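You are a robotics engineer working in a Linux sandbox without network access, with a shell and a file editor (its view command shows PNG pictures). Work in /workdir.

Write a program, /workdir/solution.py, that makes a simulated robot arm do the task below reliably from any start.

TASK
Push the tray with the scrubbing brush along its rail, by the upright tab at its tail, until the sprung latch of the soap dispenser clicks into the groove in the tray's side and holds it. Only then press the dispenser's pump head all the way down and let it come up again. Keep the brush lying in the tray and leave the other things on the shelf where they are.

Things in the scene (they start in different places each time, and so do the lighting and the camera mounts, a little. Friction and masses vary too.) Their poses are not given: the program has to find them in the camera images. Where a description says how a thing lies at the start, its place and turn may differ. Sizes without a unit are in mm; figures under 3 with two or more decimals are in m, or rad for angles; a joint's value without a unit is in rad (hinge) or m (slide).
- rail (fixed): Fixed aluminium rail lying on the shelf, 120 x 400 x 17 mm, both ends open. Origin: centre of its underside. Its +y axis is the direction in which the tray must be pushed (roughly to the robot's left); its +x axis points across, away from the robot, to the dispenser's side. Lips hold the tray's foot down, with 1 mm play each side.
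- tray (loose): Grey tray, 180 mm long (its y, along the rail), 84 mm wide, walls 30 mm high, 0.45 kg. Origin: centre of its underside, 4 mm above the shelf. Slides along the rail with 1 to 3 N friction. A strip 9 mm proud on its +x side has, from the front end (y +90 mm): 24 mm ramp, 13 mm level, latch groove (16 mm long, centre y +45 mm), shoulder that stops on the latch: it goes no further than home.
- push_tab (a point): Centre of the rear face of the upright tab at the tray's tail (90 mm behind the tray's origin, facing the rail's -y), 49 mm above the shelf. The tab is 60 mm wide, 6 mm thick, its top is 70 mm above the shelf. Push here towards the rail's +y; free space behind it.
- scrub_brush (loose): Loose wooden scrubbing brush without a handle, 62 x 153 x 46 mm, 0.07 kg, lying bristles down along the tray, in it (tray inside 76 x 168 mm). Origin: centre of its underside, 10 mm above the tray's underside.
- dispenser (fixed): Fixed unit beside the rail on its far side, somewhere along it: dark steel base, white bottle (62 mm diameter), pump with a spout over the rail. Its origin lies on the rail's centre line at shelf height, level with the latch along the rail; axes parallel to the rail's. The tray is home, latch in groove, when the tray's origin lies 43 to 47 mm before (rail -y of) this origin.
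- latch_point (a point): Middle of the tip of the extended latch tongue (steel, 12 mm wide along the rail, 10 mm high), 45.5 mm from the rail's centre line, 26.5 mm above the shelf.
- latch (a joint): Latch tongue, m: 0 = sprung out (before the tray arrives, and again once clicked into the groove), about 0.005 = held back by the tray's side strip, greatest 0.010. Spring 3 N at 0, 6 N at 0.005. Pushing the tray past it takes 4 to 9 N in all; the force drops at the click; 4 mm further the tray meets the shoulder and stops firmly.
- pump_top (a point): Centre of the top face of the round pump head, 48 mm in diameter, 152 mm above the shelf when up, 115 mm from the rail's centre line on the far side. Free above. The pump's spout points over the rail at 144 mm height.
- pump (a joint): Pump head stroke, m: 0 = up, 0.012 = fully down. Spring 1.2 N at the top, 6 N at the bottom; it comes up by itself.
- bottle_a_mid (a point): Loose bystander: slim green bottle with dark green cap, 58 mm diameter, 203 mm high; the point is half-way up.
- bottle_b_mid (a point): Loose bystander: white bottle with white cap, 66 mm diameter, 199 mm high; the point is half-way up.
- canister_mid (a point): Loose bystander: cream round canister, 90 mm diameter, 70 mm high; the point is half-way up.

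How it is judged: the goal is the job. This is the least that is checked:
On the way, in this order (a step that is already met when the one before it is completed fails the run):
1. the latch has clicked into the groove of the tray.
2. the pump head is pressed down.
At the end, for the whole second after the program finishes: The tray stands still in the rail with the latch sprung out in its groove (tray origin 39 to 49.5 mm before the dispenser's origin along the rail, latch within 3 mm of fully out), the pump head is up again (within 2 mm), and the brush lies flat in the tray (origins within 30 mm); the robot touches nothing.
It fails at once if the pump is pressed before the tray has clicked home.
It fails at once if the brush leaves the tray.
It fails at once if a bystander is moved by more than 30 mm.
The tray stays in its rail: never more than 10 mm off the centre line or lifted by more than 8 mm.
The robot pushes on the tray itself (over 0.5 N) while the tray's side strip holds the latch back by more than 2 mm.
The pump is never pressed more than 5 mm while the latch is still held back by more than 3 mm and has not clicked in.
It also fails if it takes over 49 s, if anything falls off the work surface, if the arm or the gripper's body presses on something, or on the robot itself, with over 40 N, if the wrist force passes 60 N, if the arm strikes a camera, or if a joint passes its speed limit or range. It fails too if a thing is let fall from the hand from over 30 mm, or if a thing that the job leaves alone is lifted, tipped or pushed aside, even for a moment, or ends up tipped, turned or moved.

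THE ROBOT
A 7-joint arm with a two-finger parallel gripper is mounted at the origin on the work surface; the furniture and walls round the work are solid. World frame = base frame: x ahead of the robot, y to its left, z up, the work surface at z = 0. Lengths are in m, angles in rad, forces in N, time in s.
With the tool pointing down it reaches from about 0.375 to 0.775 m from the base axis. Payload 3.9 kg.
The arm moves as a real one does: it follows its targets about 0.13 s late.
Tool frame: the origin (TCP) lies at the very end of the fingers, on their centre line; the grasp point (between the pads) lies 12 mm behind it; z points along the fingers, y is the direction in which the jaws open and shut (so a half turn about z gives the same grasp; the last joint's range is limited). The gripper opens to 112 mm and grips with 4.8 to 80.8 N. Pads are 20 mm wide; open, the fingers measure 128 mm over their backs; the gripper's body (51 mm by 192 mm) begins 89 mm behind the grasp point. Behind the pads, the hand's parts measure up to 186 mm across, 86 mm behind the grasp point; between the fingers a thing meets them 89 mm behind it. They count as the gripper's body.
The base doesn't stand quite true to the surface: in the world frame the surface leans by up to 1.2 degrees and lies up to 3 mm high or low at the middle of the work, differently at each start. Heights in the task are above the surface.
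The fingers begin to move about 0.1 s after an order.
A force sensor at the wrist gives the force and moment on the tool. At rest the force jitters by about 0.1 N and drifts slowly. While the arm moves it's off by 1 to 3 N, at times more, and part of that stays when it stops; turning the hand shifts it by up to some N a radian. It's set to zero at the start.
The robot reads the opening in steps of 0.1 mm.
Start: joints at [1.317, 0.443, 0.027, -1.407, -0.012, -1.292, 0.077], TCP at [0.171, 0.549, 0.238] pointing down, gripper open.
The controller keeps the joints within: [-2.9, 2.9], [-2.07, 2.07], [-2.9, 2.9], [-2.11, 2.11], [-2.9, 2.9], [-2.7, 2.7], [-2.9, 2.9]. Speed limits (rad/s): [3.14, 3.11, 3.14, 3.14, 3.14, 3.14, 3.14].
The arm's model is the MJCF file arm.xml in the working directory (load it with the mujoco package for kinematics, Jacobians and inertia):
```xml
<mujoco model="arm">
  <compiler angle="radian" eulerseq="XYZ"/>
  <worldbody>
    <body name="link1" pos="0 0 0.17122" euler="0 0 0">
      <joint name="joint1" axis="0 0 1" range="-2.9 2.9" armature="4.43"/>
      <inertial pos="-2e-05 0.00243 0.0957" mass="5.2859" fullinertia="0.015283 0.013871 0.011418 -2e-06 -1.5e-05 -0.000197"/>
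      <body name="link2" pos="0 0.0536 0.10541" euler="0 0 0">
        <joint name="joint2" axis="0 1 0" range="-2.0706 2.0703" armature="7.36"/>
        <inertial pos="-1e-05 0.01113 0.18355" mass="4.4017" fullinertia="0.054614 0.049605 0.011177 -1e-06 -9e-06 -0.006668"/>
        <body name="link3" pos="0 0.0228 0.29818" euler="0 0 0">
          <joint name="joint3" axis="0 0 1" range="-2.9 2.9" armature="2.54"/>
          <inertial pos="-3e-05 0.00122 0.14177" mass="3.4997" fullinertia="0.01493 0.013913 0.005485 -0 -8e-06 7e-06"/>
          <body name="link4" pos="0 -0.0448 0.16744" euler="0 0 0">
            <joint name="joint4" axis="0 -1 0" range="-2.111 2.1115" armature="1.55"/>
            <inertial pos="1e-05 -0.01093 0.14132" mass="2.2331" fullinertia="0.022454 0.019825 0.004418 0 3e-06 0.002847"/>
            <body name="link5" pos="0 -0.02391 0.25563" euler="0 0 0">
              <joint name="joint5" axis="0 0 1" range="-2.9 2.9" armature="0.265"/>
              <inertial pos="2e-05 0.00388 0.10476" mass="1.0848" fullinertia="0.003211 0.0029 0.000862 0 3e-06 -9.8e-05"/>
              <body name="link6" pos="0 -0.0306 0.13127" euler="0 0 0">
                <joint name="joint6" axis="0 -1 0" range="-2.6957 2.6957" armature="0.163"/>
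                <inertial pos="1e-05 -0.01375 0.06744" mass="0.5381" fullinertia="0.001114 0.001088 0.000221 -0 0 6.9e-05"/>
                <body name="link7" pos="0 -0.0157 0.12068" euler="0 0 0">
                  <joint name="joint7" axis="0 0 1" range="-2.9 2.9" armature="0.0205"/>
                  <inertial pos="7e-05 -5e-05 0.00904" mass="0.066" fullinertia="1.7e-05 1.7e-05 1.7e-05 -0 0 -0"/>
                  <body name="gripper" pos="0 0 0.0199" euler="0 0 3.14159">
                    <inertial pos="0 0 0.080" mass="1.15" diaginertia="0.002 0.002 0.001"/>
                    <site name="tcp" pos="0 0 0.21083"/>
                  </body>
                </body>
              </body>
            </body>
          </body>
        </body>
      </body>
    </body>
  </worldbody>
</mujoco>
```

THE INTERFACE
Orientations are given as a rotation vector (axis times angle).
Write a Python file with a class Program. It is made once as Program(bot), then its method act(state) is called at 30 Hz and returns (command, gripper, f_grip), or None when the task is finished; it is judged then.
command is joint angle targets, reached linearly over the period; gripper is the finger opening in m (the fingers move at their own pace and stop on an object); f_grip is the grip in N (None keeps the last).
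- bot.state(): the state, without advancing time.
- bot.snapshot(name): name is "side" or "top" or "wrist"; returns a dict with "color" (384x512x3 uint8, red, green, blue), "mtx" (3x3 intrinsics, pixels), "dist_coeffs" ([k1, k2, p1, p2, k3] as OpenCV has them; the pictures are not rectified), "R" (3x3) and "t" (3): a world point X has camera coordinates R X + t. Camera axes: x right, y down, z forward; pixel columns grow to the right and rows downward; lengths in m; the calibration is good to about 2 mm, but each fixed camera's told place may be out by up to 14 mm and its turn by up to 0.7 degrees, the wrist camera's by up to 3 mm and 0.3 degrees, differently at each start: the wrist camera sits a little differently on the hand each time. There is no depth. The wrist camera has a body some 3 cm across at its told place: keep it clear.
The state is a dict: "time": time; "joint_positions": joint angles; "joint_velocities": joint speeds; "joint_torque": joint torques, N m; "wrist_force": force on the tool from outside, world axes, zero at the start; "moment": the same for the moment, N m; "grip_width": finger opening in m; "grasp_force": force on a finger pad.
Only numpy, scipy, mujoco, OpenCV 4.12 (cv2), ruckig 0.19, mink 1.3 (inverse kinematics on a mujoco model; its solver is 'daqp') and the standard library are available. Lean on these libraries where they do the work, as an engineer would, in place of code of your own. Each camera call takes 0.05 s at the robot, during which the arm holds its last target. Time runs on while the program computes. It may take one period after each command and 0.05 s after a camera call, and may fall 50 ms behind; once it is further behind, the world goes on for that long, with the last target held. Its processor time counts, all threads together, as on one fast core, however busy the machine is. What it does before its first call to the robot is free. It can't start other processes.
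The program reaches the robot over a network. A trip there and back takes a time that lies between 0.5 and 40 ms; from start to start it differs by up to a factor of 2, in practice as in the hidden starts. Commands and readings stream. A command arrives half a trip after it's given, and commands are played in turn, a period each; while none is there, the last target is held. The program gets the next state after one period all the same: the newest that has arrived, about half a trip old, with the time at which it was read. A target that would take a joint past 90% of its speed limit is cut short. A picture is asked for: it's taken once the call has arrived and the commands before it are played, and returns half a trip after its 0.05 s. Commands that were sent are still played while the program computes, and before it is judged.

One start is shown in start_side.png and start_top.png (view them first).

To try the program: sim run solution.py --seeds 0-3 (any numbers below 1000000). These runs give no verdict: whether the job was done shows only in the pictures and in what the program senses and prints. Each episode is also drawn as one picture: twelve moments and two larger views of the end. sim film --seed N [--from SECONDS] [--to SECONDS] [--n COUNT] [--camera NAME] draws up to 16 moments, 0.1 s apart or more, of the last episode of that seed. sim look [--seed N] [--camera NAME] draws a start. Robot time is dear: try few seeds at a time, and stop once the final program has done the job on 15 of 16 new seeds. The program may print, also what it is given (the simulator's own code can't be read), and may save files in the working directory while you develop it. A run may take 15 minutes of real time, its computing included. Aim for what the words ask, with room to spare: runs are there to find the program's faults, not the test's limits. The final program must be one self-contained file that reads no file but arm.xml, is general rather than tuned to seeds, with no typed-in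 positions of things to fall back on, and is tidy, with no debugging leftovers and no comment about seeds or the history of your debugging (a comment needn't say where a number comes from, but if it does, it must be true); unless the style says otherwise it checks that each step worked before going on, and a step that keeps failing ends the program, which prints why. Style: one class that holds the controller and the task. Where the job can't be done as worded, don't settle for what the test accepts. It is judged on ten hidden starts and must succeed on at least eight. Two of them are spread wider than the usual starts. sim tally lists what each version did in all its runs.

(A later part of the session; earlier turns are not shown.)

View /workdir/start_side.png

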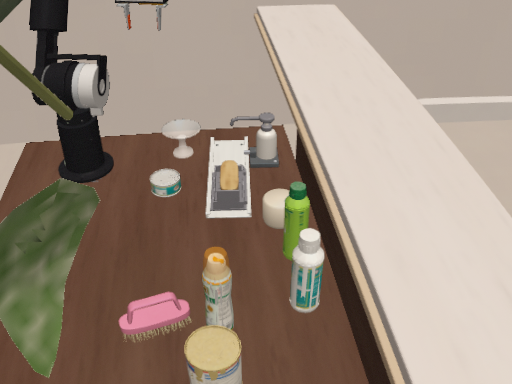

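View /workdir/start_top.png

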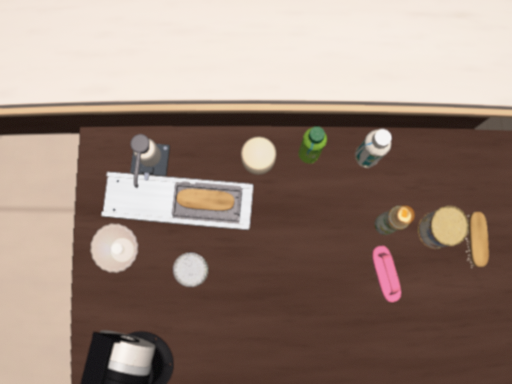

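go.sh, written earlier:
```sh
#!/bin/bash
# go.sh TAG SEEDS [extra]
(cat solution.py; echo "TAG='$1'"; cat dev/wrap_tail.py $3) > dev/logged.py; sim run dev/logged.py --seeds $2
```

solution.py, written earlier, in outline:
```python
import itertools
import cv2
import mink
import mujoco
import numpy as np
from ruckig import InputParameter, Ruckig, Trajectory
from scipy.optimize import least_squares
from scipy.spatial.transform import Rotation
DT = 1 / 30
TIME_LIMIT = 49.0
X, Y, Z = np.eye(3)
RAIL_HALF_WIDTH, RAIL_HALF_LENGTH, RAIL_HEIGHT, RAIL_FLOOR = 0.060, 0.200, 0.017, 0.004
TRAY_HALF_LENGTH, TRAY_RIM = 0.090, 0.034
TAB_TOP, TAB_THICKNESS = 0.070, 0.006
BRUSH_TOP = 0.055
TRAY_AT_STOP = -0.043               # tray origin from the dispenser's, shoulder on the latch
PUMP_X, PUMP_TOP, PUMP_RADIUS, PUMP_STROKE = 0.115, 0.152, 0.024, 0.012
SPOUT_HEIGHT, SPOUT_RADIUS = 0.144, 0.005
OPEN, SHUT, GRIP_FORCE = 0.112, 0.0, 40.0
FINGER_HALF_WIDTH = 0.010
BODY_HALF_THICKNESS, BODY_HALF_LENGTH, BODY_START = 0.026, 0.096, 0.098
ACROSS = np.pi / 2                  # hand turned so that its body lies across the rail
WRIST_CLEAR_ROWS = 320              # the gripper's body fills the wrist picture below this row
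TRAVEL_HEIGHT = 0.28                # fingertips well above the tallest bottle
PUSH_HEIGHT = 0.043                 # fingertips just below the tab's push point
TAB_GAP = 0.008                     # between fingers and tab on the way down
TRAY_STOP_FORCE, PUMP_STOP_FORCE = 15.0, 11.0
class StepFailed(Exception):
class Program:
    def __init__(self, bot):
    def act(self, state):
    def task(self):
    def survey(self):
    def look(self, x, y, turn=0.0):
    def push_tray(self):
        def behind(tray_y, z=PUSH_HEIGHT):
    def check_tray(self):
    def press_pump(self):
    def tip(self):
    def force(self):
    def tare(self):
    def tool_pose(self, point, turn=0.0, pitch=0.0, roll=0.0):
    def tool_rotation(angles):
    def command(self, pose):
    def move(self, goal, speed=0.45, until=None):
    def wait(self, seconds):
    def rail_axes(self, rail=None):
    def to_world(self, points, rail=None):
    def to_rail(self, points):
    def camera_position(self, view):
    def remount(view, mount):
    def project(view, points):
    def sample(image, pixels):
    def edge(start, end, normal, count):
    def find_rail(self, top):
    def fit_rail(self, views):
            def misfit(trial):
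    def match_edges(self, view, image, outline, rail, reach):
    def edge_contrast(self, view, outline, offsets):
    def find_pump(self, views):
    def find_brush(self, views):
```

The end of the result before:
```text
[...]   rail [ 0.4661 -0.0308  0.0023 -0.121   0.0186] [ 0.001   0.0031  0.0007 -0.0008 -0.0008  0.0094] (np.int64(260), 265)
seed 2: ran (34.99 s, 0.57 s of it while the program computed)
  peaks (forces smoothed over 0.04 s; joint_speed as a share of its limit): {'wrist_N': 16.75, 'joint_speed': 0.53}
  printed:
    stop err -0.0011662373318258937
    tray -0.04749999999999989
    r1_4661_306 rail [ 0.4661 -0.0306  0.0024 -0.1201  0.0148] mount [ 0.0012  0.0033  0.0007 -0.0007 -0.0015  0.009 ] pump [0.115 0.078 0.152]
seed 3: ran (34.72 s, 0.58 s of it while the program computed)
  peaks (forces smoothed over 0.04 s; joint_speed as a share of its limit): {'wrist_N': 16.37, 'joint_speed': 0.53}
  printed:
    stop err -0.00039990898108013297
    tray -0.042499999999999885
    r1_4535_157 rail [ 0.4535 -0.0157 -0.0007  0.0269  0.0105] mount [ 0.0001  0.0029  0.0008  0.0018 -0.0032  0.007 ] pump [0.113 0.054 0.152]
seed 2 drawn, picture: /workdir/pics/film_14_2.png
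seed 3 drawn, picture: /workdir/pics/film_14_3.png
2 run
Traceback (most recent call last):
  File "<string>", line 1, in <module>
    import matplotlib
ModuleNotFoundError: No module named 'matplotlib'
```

```bash
cd /workdir; cat > dev/plot.py <<'E'
import sys,pickle,glob,cv2,numpy as np
def panel(series,xr,yr,title,xs,ys,W=620,H=260):
    im=np.full((H,W,3),255,np.uint8)
    f=lambda x,y:(int((x-xr[0])/(xr[1]-xr[0])*W),int(H-(y-yr[0])/(yr[1]-yr[0])*H))
    for x in np.arange(np.ceil(xr[0]/xs)*xs,xr[1],xs): cv2.line(im,f(x,yr[0]),f(x,yr[1]),(220,)*3); cv2.putText(im,f'{x:g}',(f(x,0)[0],H-3),0,.35,0)
    for y in np.arange(np.ceil(yr[0]/ys)*ys,yr[1],ys): cv2.line(im,f(xr[0],y),f(xr[1],y),(220,)*3); cv2.putText(im,f'{y:g}',(0,f(0,y)[1]),0,.35,0)
    for x,y,c in series:
        if len(x): cv2.polylines(im,[np.array([f(a,b) for a,b in zip(x,y)])],False,c,1,cv2.LINE_AA)
    cv2.putText(im,title,(30,14),0,.45,0); cv2.rectangle(im,(0,0),(W-1,H-1),0); return im
rows=[]
for f in sorted(glob.glob(sys.argv[1])):
    d=pickle.load(open(f,'rb')); L=d['log']
    P=np.array([l[2] for l in L])*1e3; F=np.array([l[3] for l in L]); T=np.array([l[1] for l in L])
    m=(P[:,2]<60); y=P[m,1]+100; 
    t0=d['tray']*1e3; h=d['pump'][1]*1e3-43
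    C=[(0,0,255),(0,150,0),(255,0,0)]; sg=[1,-1,1]
    a=panel([(y-t0,sg[i]*F[m,i],C[i]) for i in range(3)],(-12,20),(-3,6),f+' contact',2,1,W=450)
    b=panel([(y-h,sg[i]*F[m,i],C[i]) for i in range(3)],(-60,8),(-6,20),'home',5,2,W=800)
    m=(P[:,0]>100)&(P[:,2]<175)
    c=panel([(152-P[m,2],F[m,i],C[i]) for i in range(3)],(-14,22),(-3,20),'pump',2,2,W=600)
    rows.append(np.hstack([a,b,c]))
cv2.imwrite('pics/b.png',np.vstack(rows))
E
python dev/plot.py 'data/r1_*'
```

View /workdir/pics/b.png

View /workdir/pics/film_14_2.png

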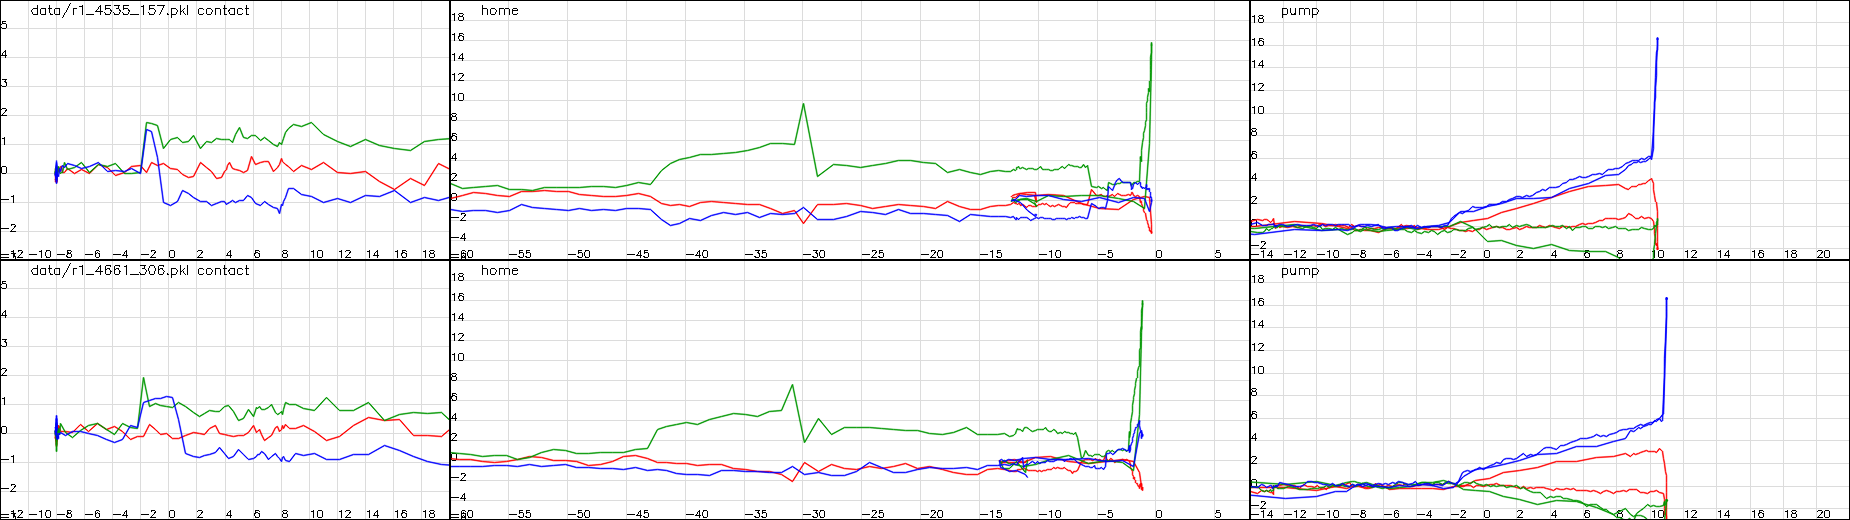

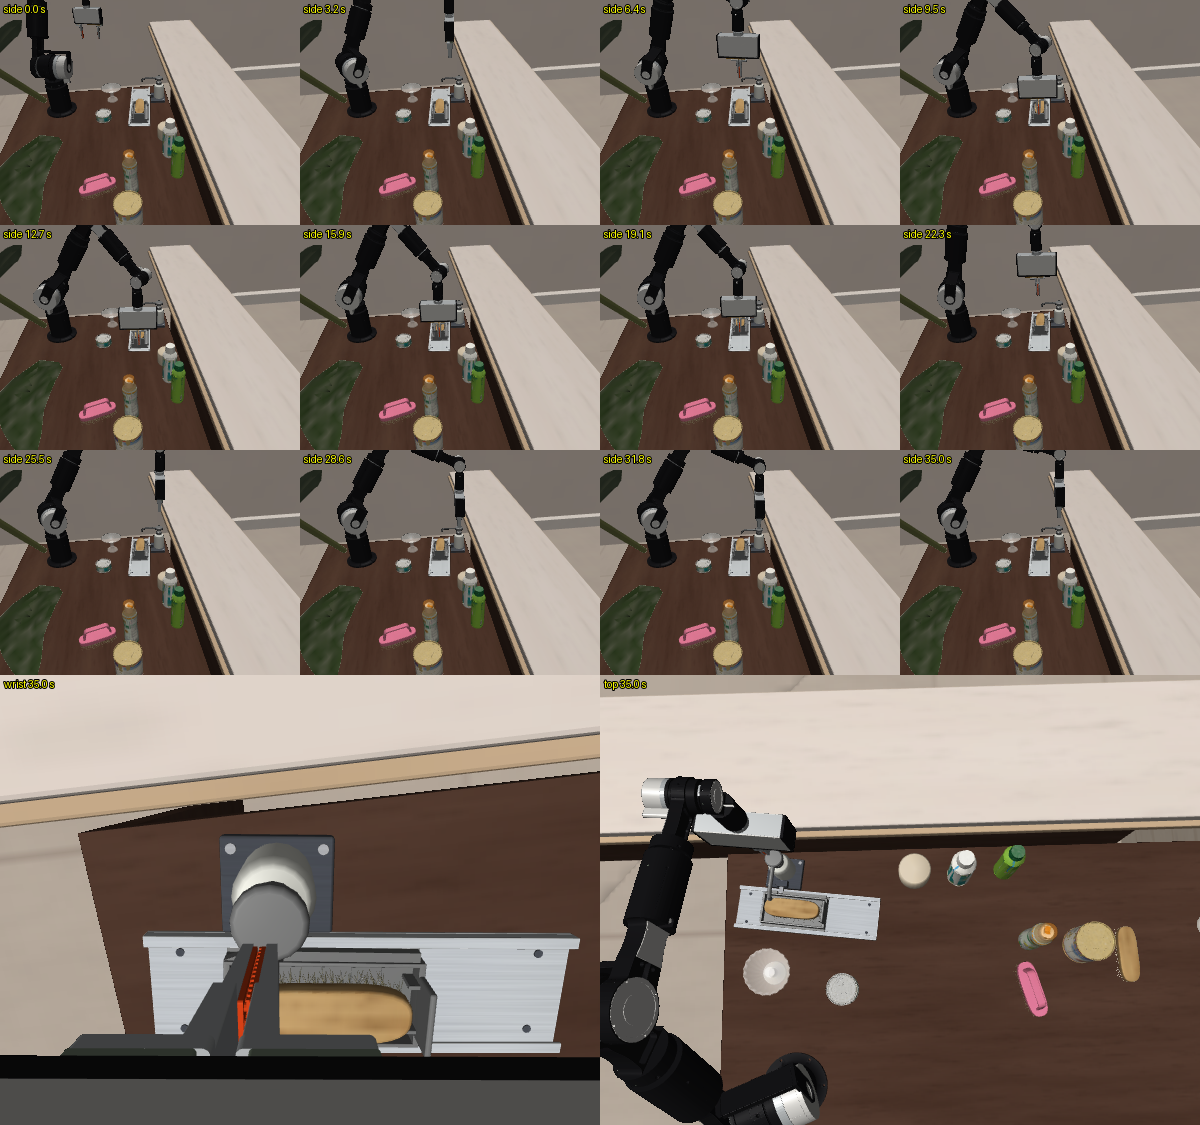

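```bash
cd /workdir; cat > dev/only_survey.py <<'E'
def _t(self):
    self.rail=self.find_rail(self.bot.snapshot('top')); yield from self.survey(); self.bot.snapshot('side')
Program.task=_t
E
for s in 111 124 114 126; do dev/go.sh s1 $s dev/only_survey.py | grep -v drawn; done
python - <<'E'
import pickle,cv2,numpy as np,glob
rows=[]
for f in sorted(glob.glob('data/r1_*')):
    d=pickle.load(open(f,'rb')); rows.append(np.hstack([cv2.resize(c['color'],None,fx=2,fy=2,interpolation=cv2.INTER_CUBIC) for c in d['wrist'][3:5]]))
cv2.imwrite('pics/a.png',np.vstack(rows)[...,::-1])
rows=[]
for f in sorted(glob.glob('data/s1_*')):
    d=pickle.load(open(f,'rb')); rows.append(np.hstack([c['color'] for c in d['wrist']+[d['top']]])); print(f,d['tray'])
cv2.imwrite('pics/b.png',np.vstack(rows)[...,::-1])
E
```

View /workdir/pics/a.png

View /workdir/pics/b.png

```text
seed 111: ran (8.68 s, 0.48 s of it while the program computed)
  peaks (forces smoothed over 0.04 s; joint_speed as a share of its limit): {'wrist_N': 1.46, 'joint_speed': 0.51}
  printed:
    s1_4823_1967 rail [ 0.4823 -0.1967  0.0013  0.0486 -0.0049] mount [ 0.0002  0.0013  0.0003 -0.0005 -0.0013  0.0024] pump [0.115 0.029 0.152]
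1 run
seed 124: ran (8.65 s, 0.55 s of it while the program computed)
  peaks (forces smoothed over 0.04 s; joint_speed as a share of its limit): {'wrist_N': 1.48, 'joint_speed': 0.51}
  printed:
    s1_4830_1445 rail [ 0.483  -0.1445 -0.0005  0.077   0.0055] mount [-0.0006  0.0008  0.0002 -0.0025 -0.0004  0.0018] pump [0.115 0.094 0.152]
1 run
seed 114: ran (8.75 s, 0.55 s of it while the program computed)
  peaks (forces smoothed over 0.04 s; joint_speed as a share of its limit): {'wrist_N': 1.39, 'joint_speed': 0.5}
  printed:
    s1_4400_2418 rail [ 0.44   -0.2418 -0.0044  0.0628 -0.0131] mount [-0.0005  0.0018  0.0007  0.0001 -0.0015  0.0046] pump [0.113 0.073 0.152]
1 run
seed 126: ran (8.5 s, 0.57 s of it while the program computed)
  peaks (forces smoothed over 0.04 s; joint_speed as a share of its limit): {'wrist_N': 1.47, 'joint_speed': 0.52}
  printed:
    s1_4695_848 rail [ 0.4695 -0.0848 -0.0036  0.147  -0.0155] mount [-0.001   0.0007  0.0003 -0.0005 -0.0006  0.0063] pump [0.115 0.027 0.152]
1 run
data/s1_4400_2418.pkl -0.10649999999999986
data/s1_4695_848.pkl -0.10599999999999986
data/s1_4823_1967.pkl -0.10299999999999986
data/s1_4830_1445.pkl -0.09799999999999985
```

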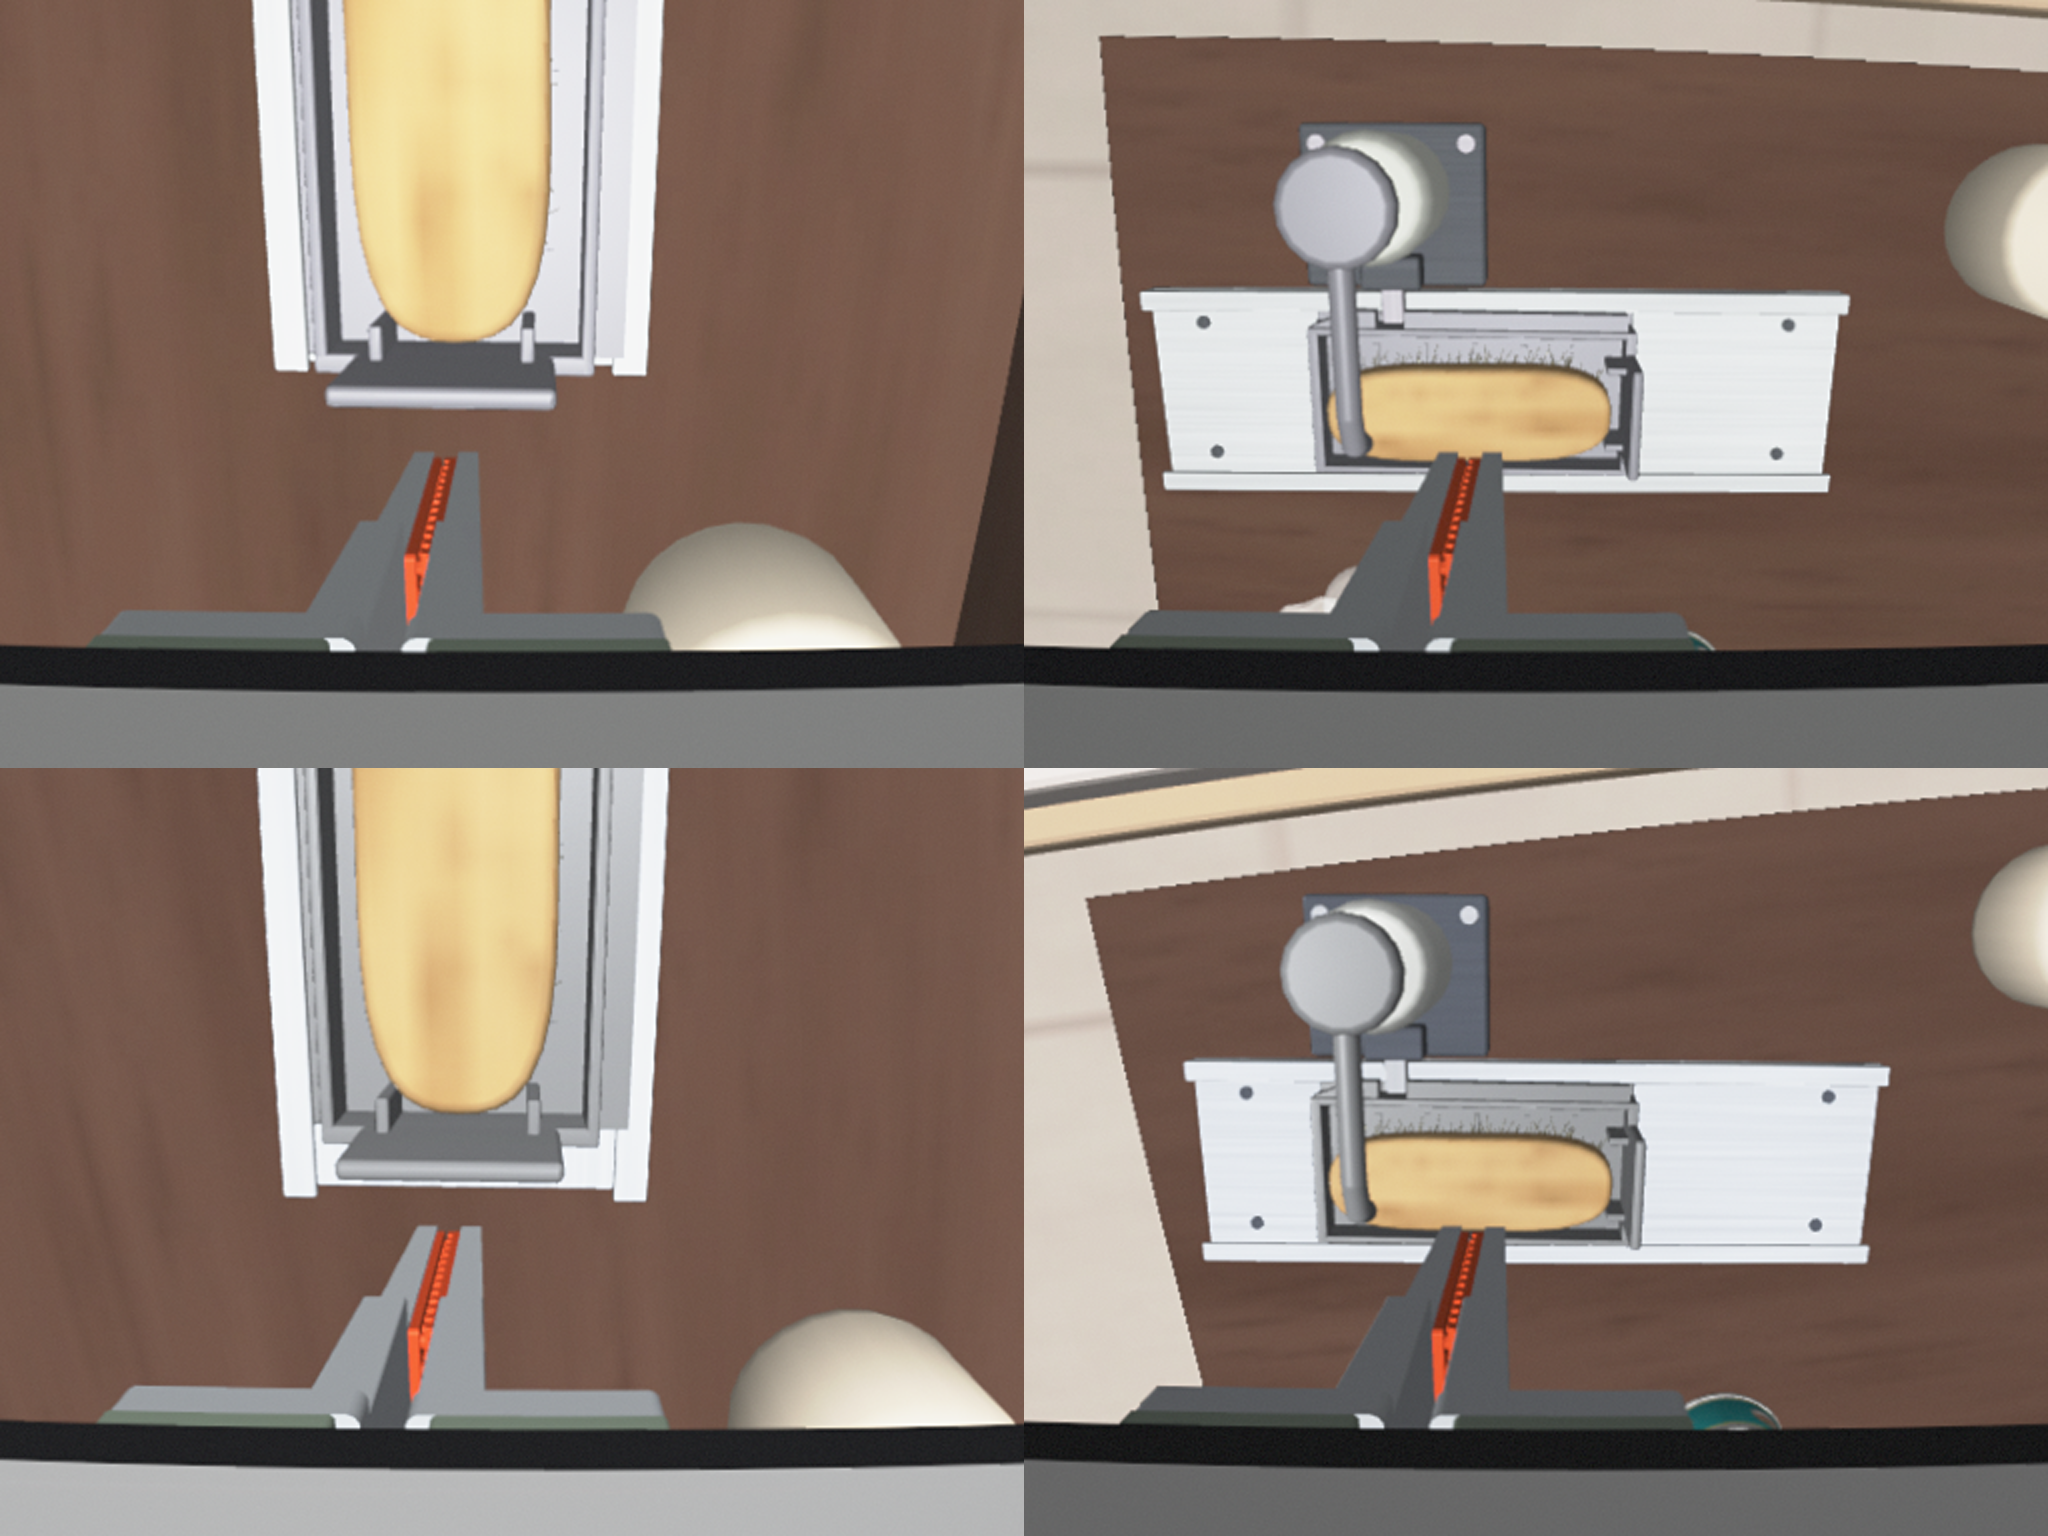

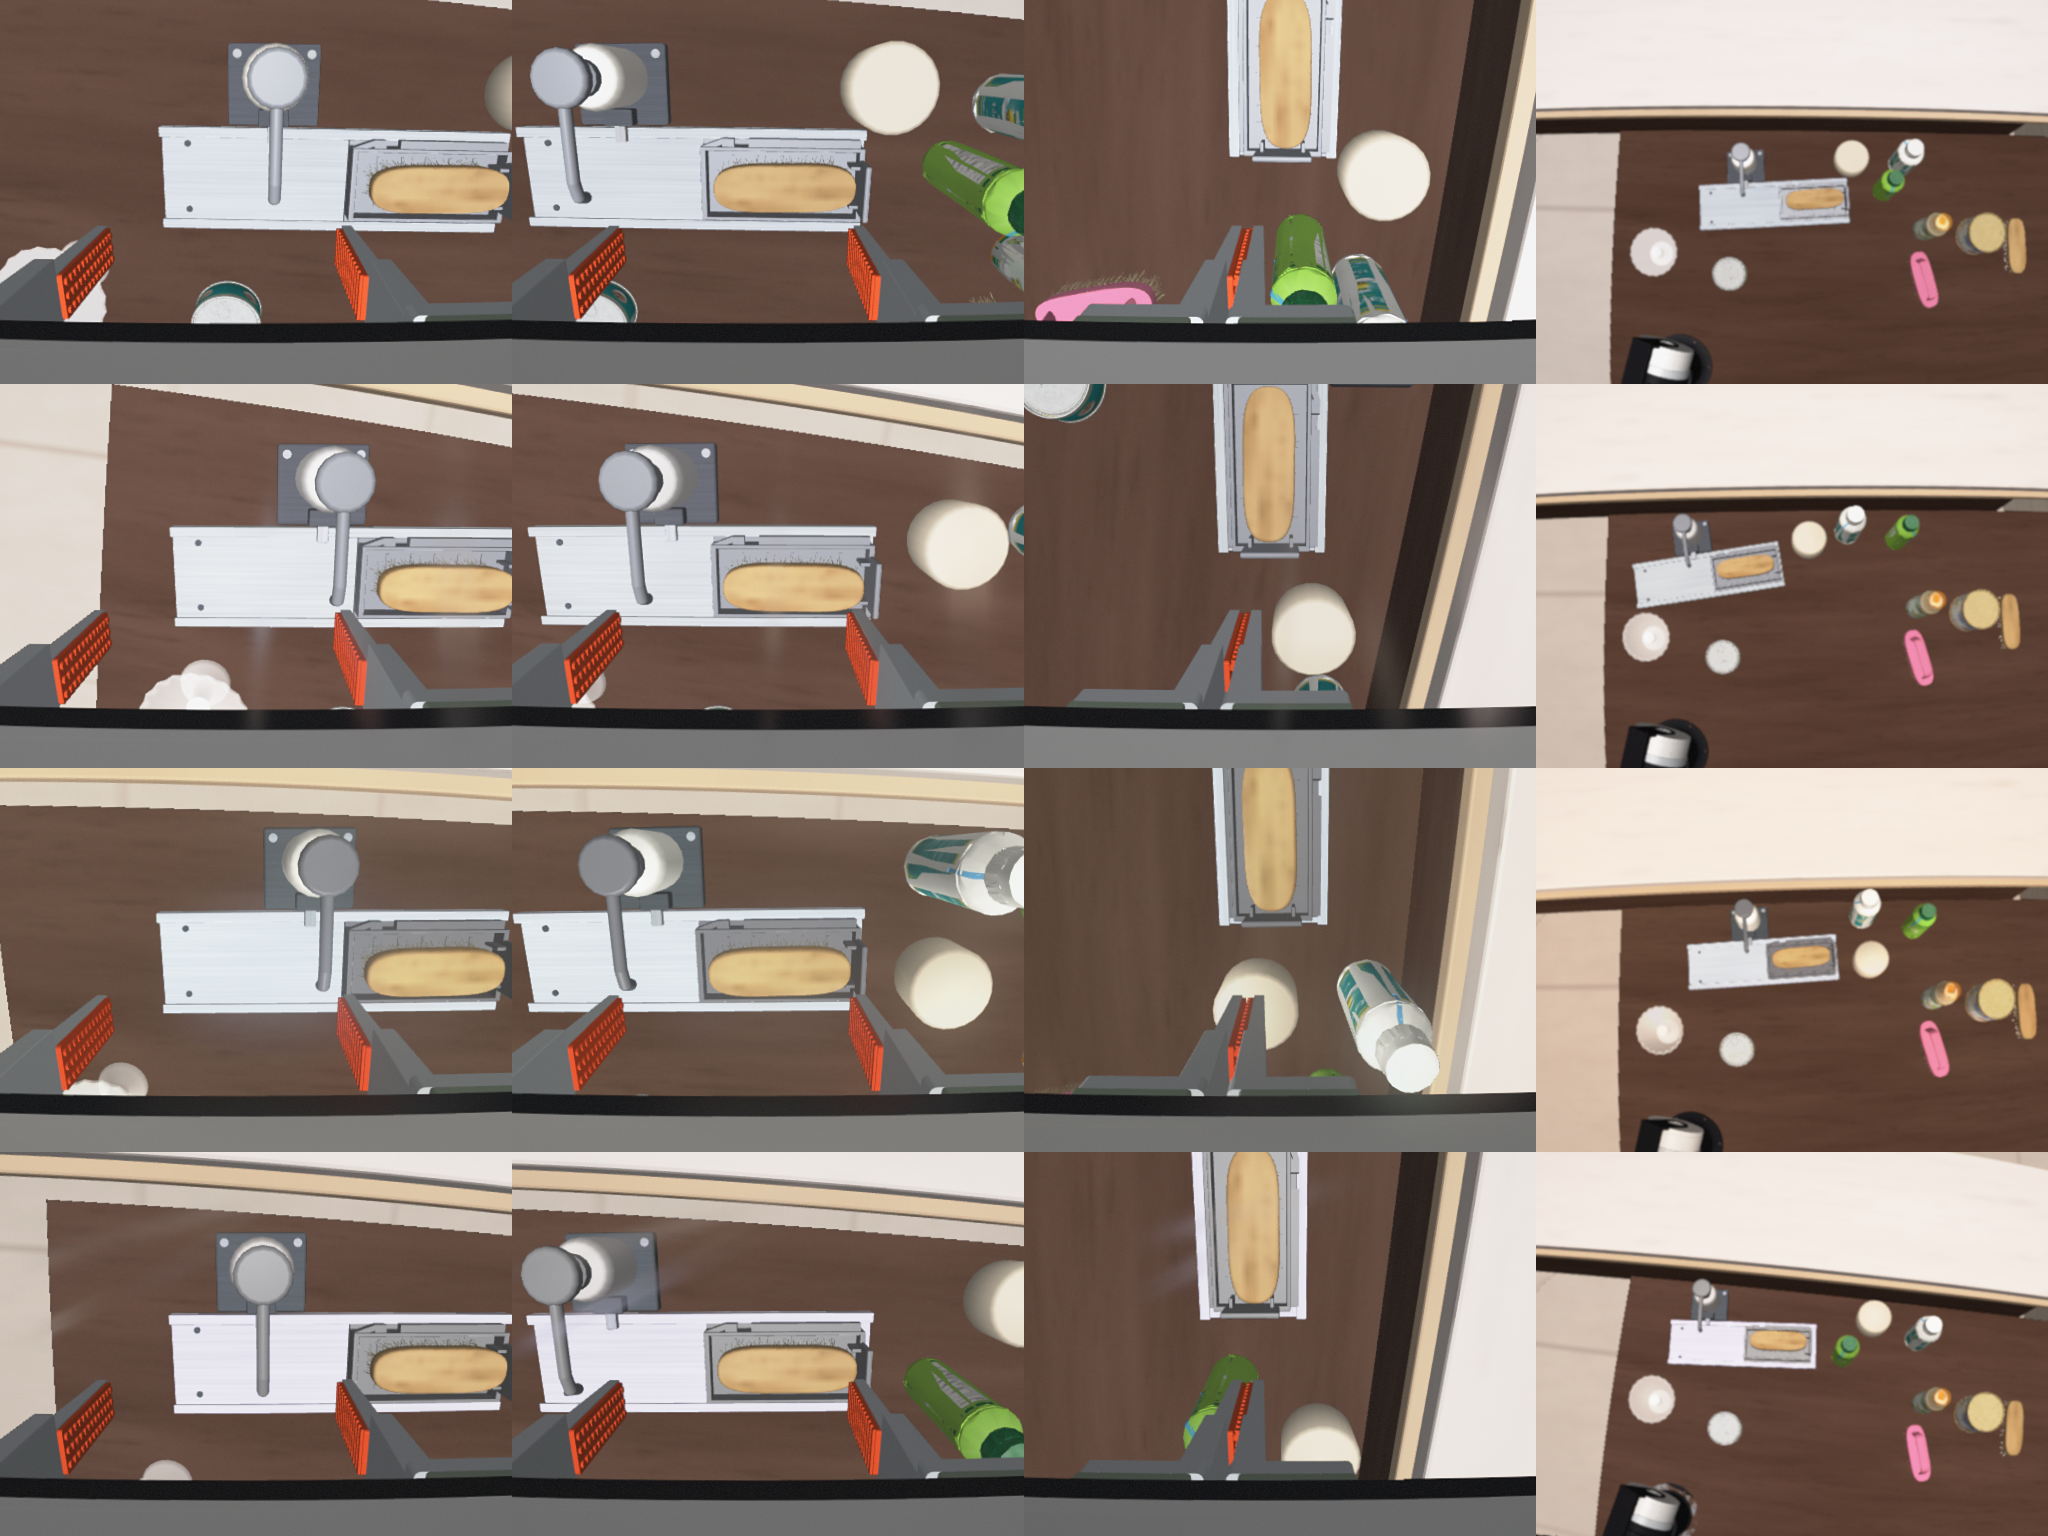

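```bash
cd /workdir; cat > dev/reach.py <<'E'
import sys;sys.path.insert(0,'.')
from solution import *
np.set_printoptions(precision=3,suppress=True)
class B:
    def state(s): return {'joint_positions':[1.317, 0.443, 0.027, -1.407, -0.012, -1.292, 0.077]}
for z in (0.035,0.043,0.1,0.28):
  for roll in (0,5,10,-10,-18):
    p=Program(B())
    for _ in p.move(np.r_[.52,0,.28,0,0,0]): pass
    for _ in p.move(np.r_[.6,-.08,z,np.pi/2,0,np.radians(roll)]): pass
    try:
        for q in p.move(np.r_[.25,-.08,z,np.pi/2,0,np.radians(roll)],0.05):
            if q[3]<-2.085: break
    except StepFailed: pass
    print(z,roll,np.hypot(*p.pose[:2]).round(3),q,p.tool_rotation(p.pose[3:]).apply(-Z))
E
python dev/reach.py
```

```text
0.035 0 0.408 [ 0.016  0.443 -0.148 -2.087  0.109 -0.619 -1.778] [-0.  0.  1.]
0.035 5 0.377 [ 0.033  0.45  -0.17  -2.088  0.098 -0.698 -1.772] [0.087 0.    0.996]
0.035 10 0.35 [ 0.044  0.466 -0.183 -2.085  0.086 -0.773 -1.765] [ 0.174 -0.     0.985]
0.035 -10 0.474 [-0.04   0.445 -0.077 -2.085  0.121 -0.441 -1.783] [-0.174  0.     0.985]
0.035 -18 0.53 [-0.109  0.463  0.012 -2.087  0.09  -0.28  -1.753] [-0.309  0.     0.951]
0.043 0 0.405 [ 0.023  0.424 -0.157 -2.088  0.108 -0.637 -1.778] [-0.  0.  1.]
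0.043 5 0.376 [ 0.039  0.433 -0.176 -2.086  0.095 -0.718 -1.77 ] [0.087 0.    0.996]
0.043 10 0.346 [ 0.049  0.446 -0.19  -2.088  0.083 -0.791 -1.764] [ 0.174 -0.     0.985]
0.043 -10 0.471 [-0.032  0.426 -0.087 -2.087  0.124 -0.46  -1.786] [-0.174  0.     0.985]
0.043 -18 0.527 [-0.103  0.443  0.003 -2.088  0.1   -0.298 -1.762] [-0.309  0.     0.951]
0.1 0 0.382 [ 0.071  0.286 -0.213 -2.087  0.085 -0.777 -1.764] [-0.  0.  1.]
0.1 5 0.353 [ 0.082  0.293 -0.225 -2.087  0.07  -0.857 -1.755] [0.087 0.    0.996]
0.1 10 0.325 [ 0.087  0.306 -0.232 -2.087  0.056 -0.93  -1.748] [ 0.174 -0.     0.985]
0.1 -10 0.446 [ 0.03   0.291 -0.164 -2.086  0.121 -0.598 -1.789] [-0.174  0.     0.985]
0.1 -18 0.502 [-0.036  0.311 -0.085 -2.086  0.144 -0.437 -1.805] [-0.309  0.     0.951]
0.28 0 0.262 [ 0.183 -0.227 -0.262 -2.038 -0.06  -1.323 -1.628] [-0.  0.  1.]
0.28 5 0.262 [ 0.174 -0.149 -0.265 -1.989 -0.047 -1.384 -1.646] [ 0.087 -0.     0.996]
0.28 10 0.262 [ 0.161 -0.073 -0.264 -1.941 -0.037 -1.444 -1.664] [ 0.174 -0.     0.985]
0.28 -10 0.3 [ 0.19  -0.281 -0.26  -2.086 -0.066 -1.155 -1.616] [-0.174  0.     0.985]
0.28 -18 0.359 [ 0.193 -0.235 -0.271 -2.086 -0.045 -0.969 -1.632] [-0.309  0.     0.951]
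```

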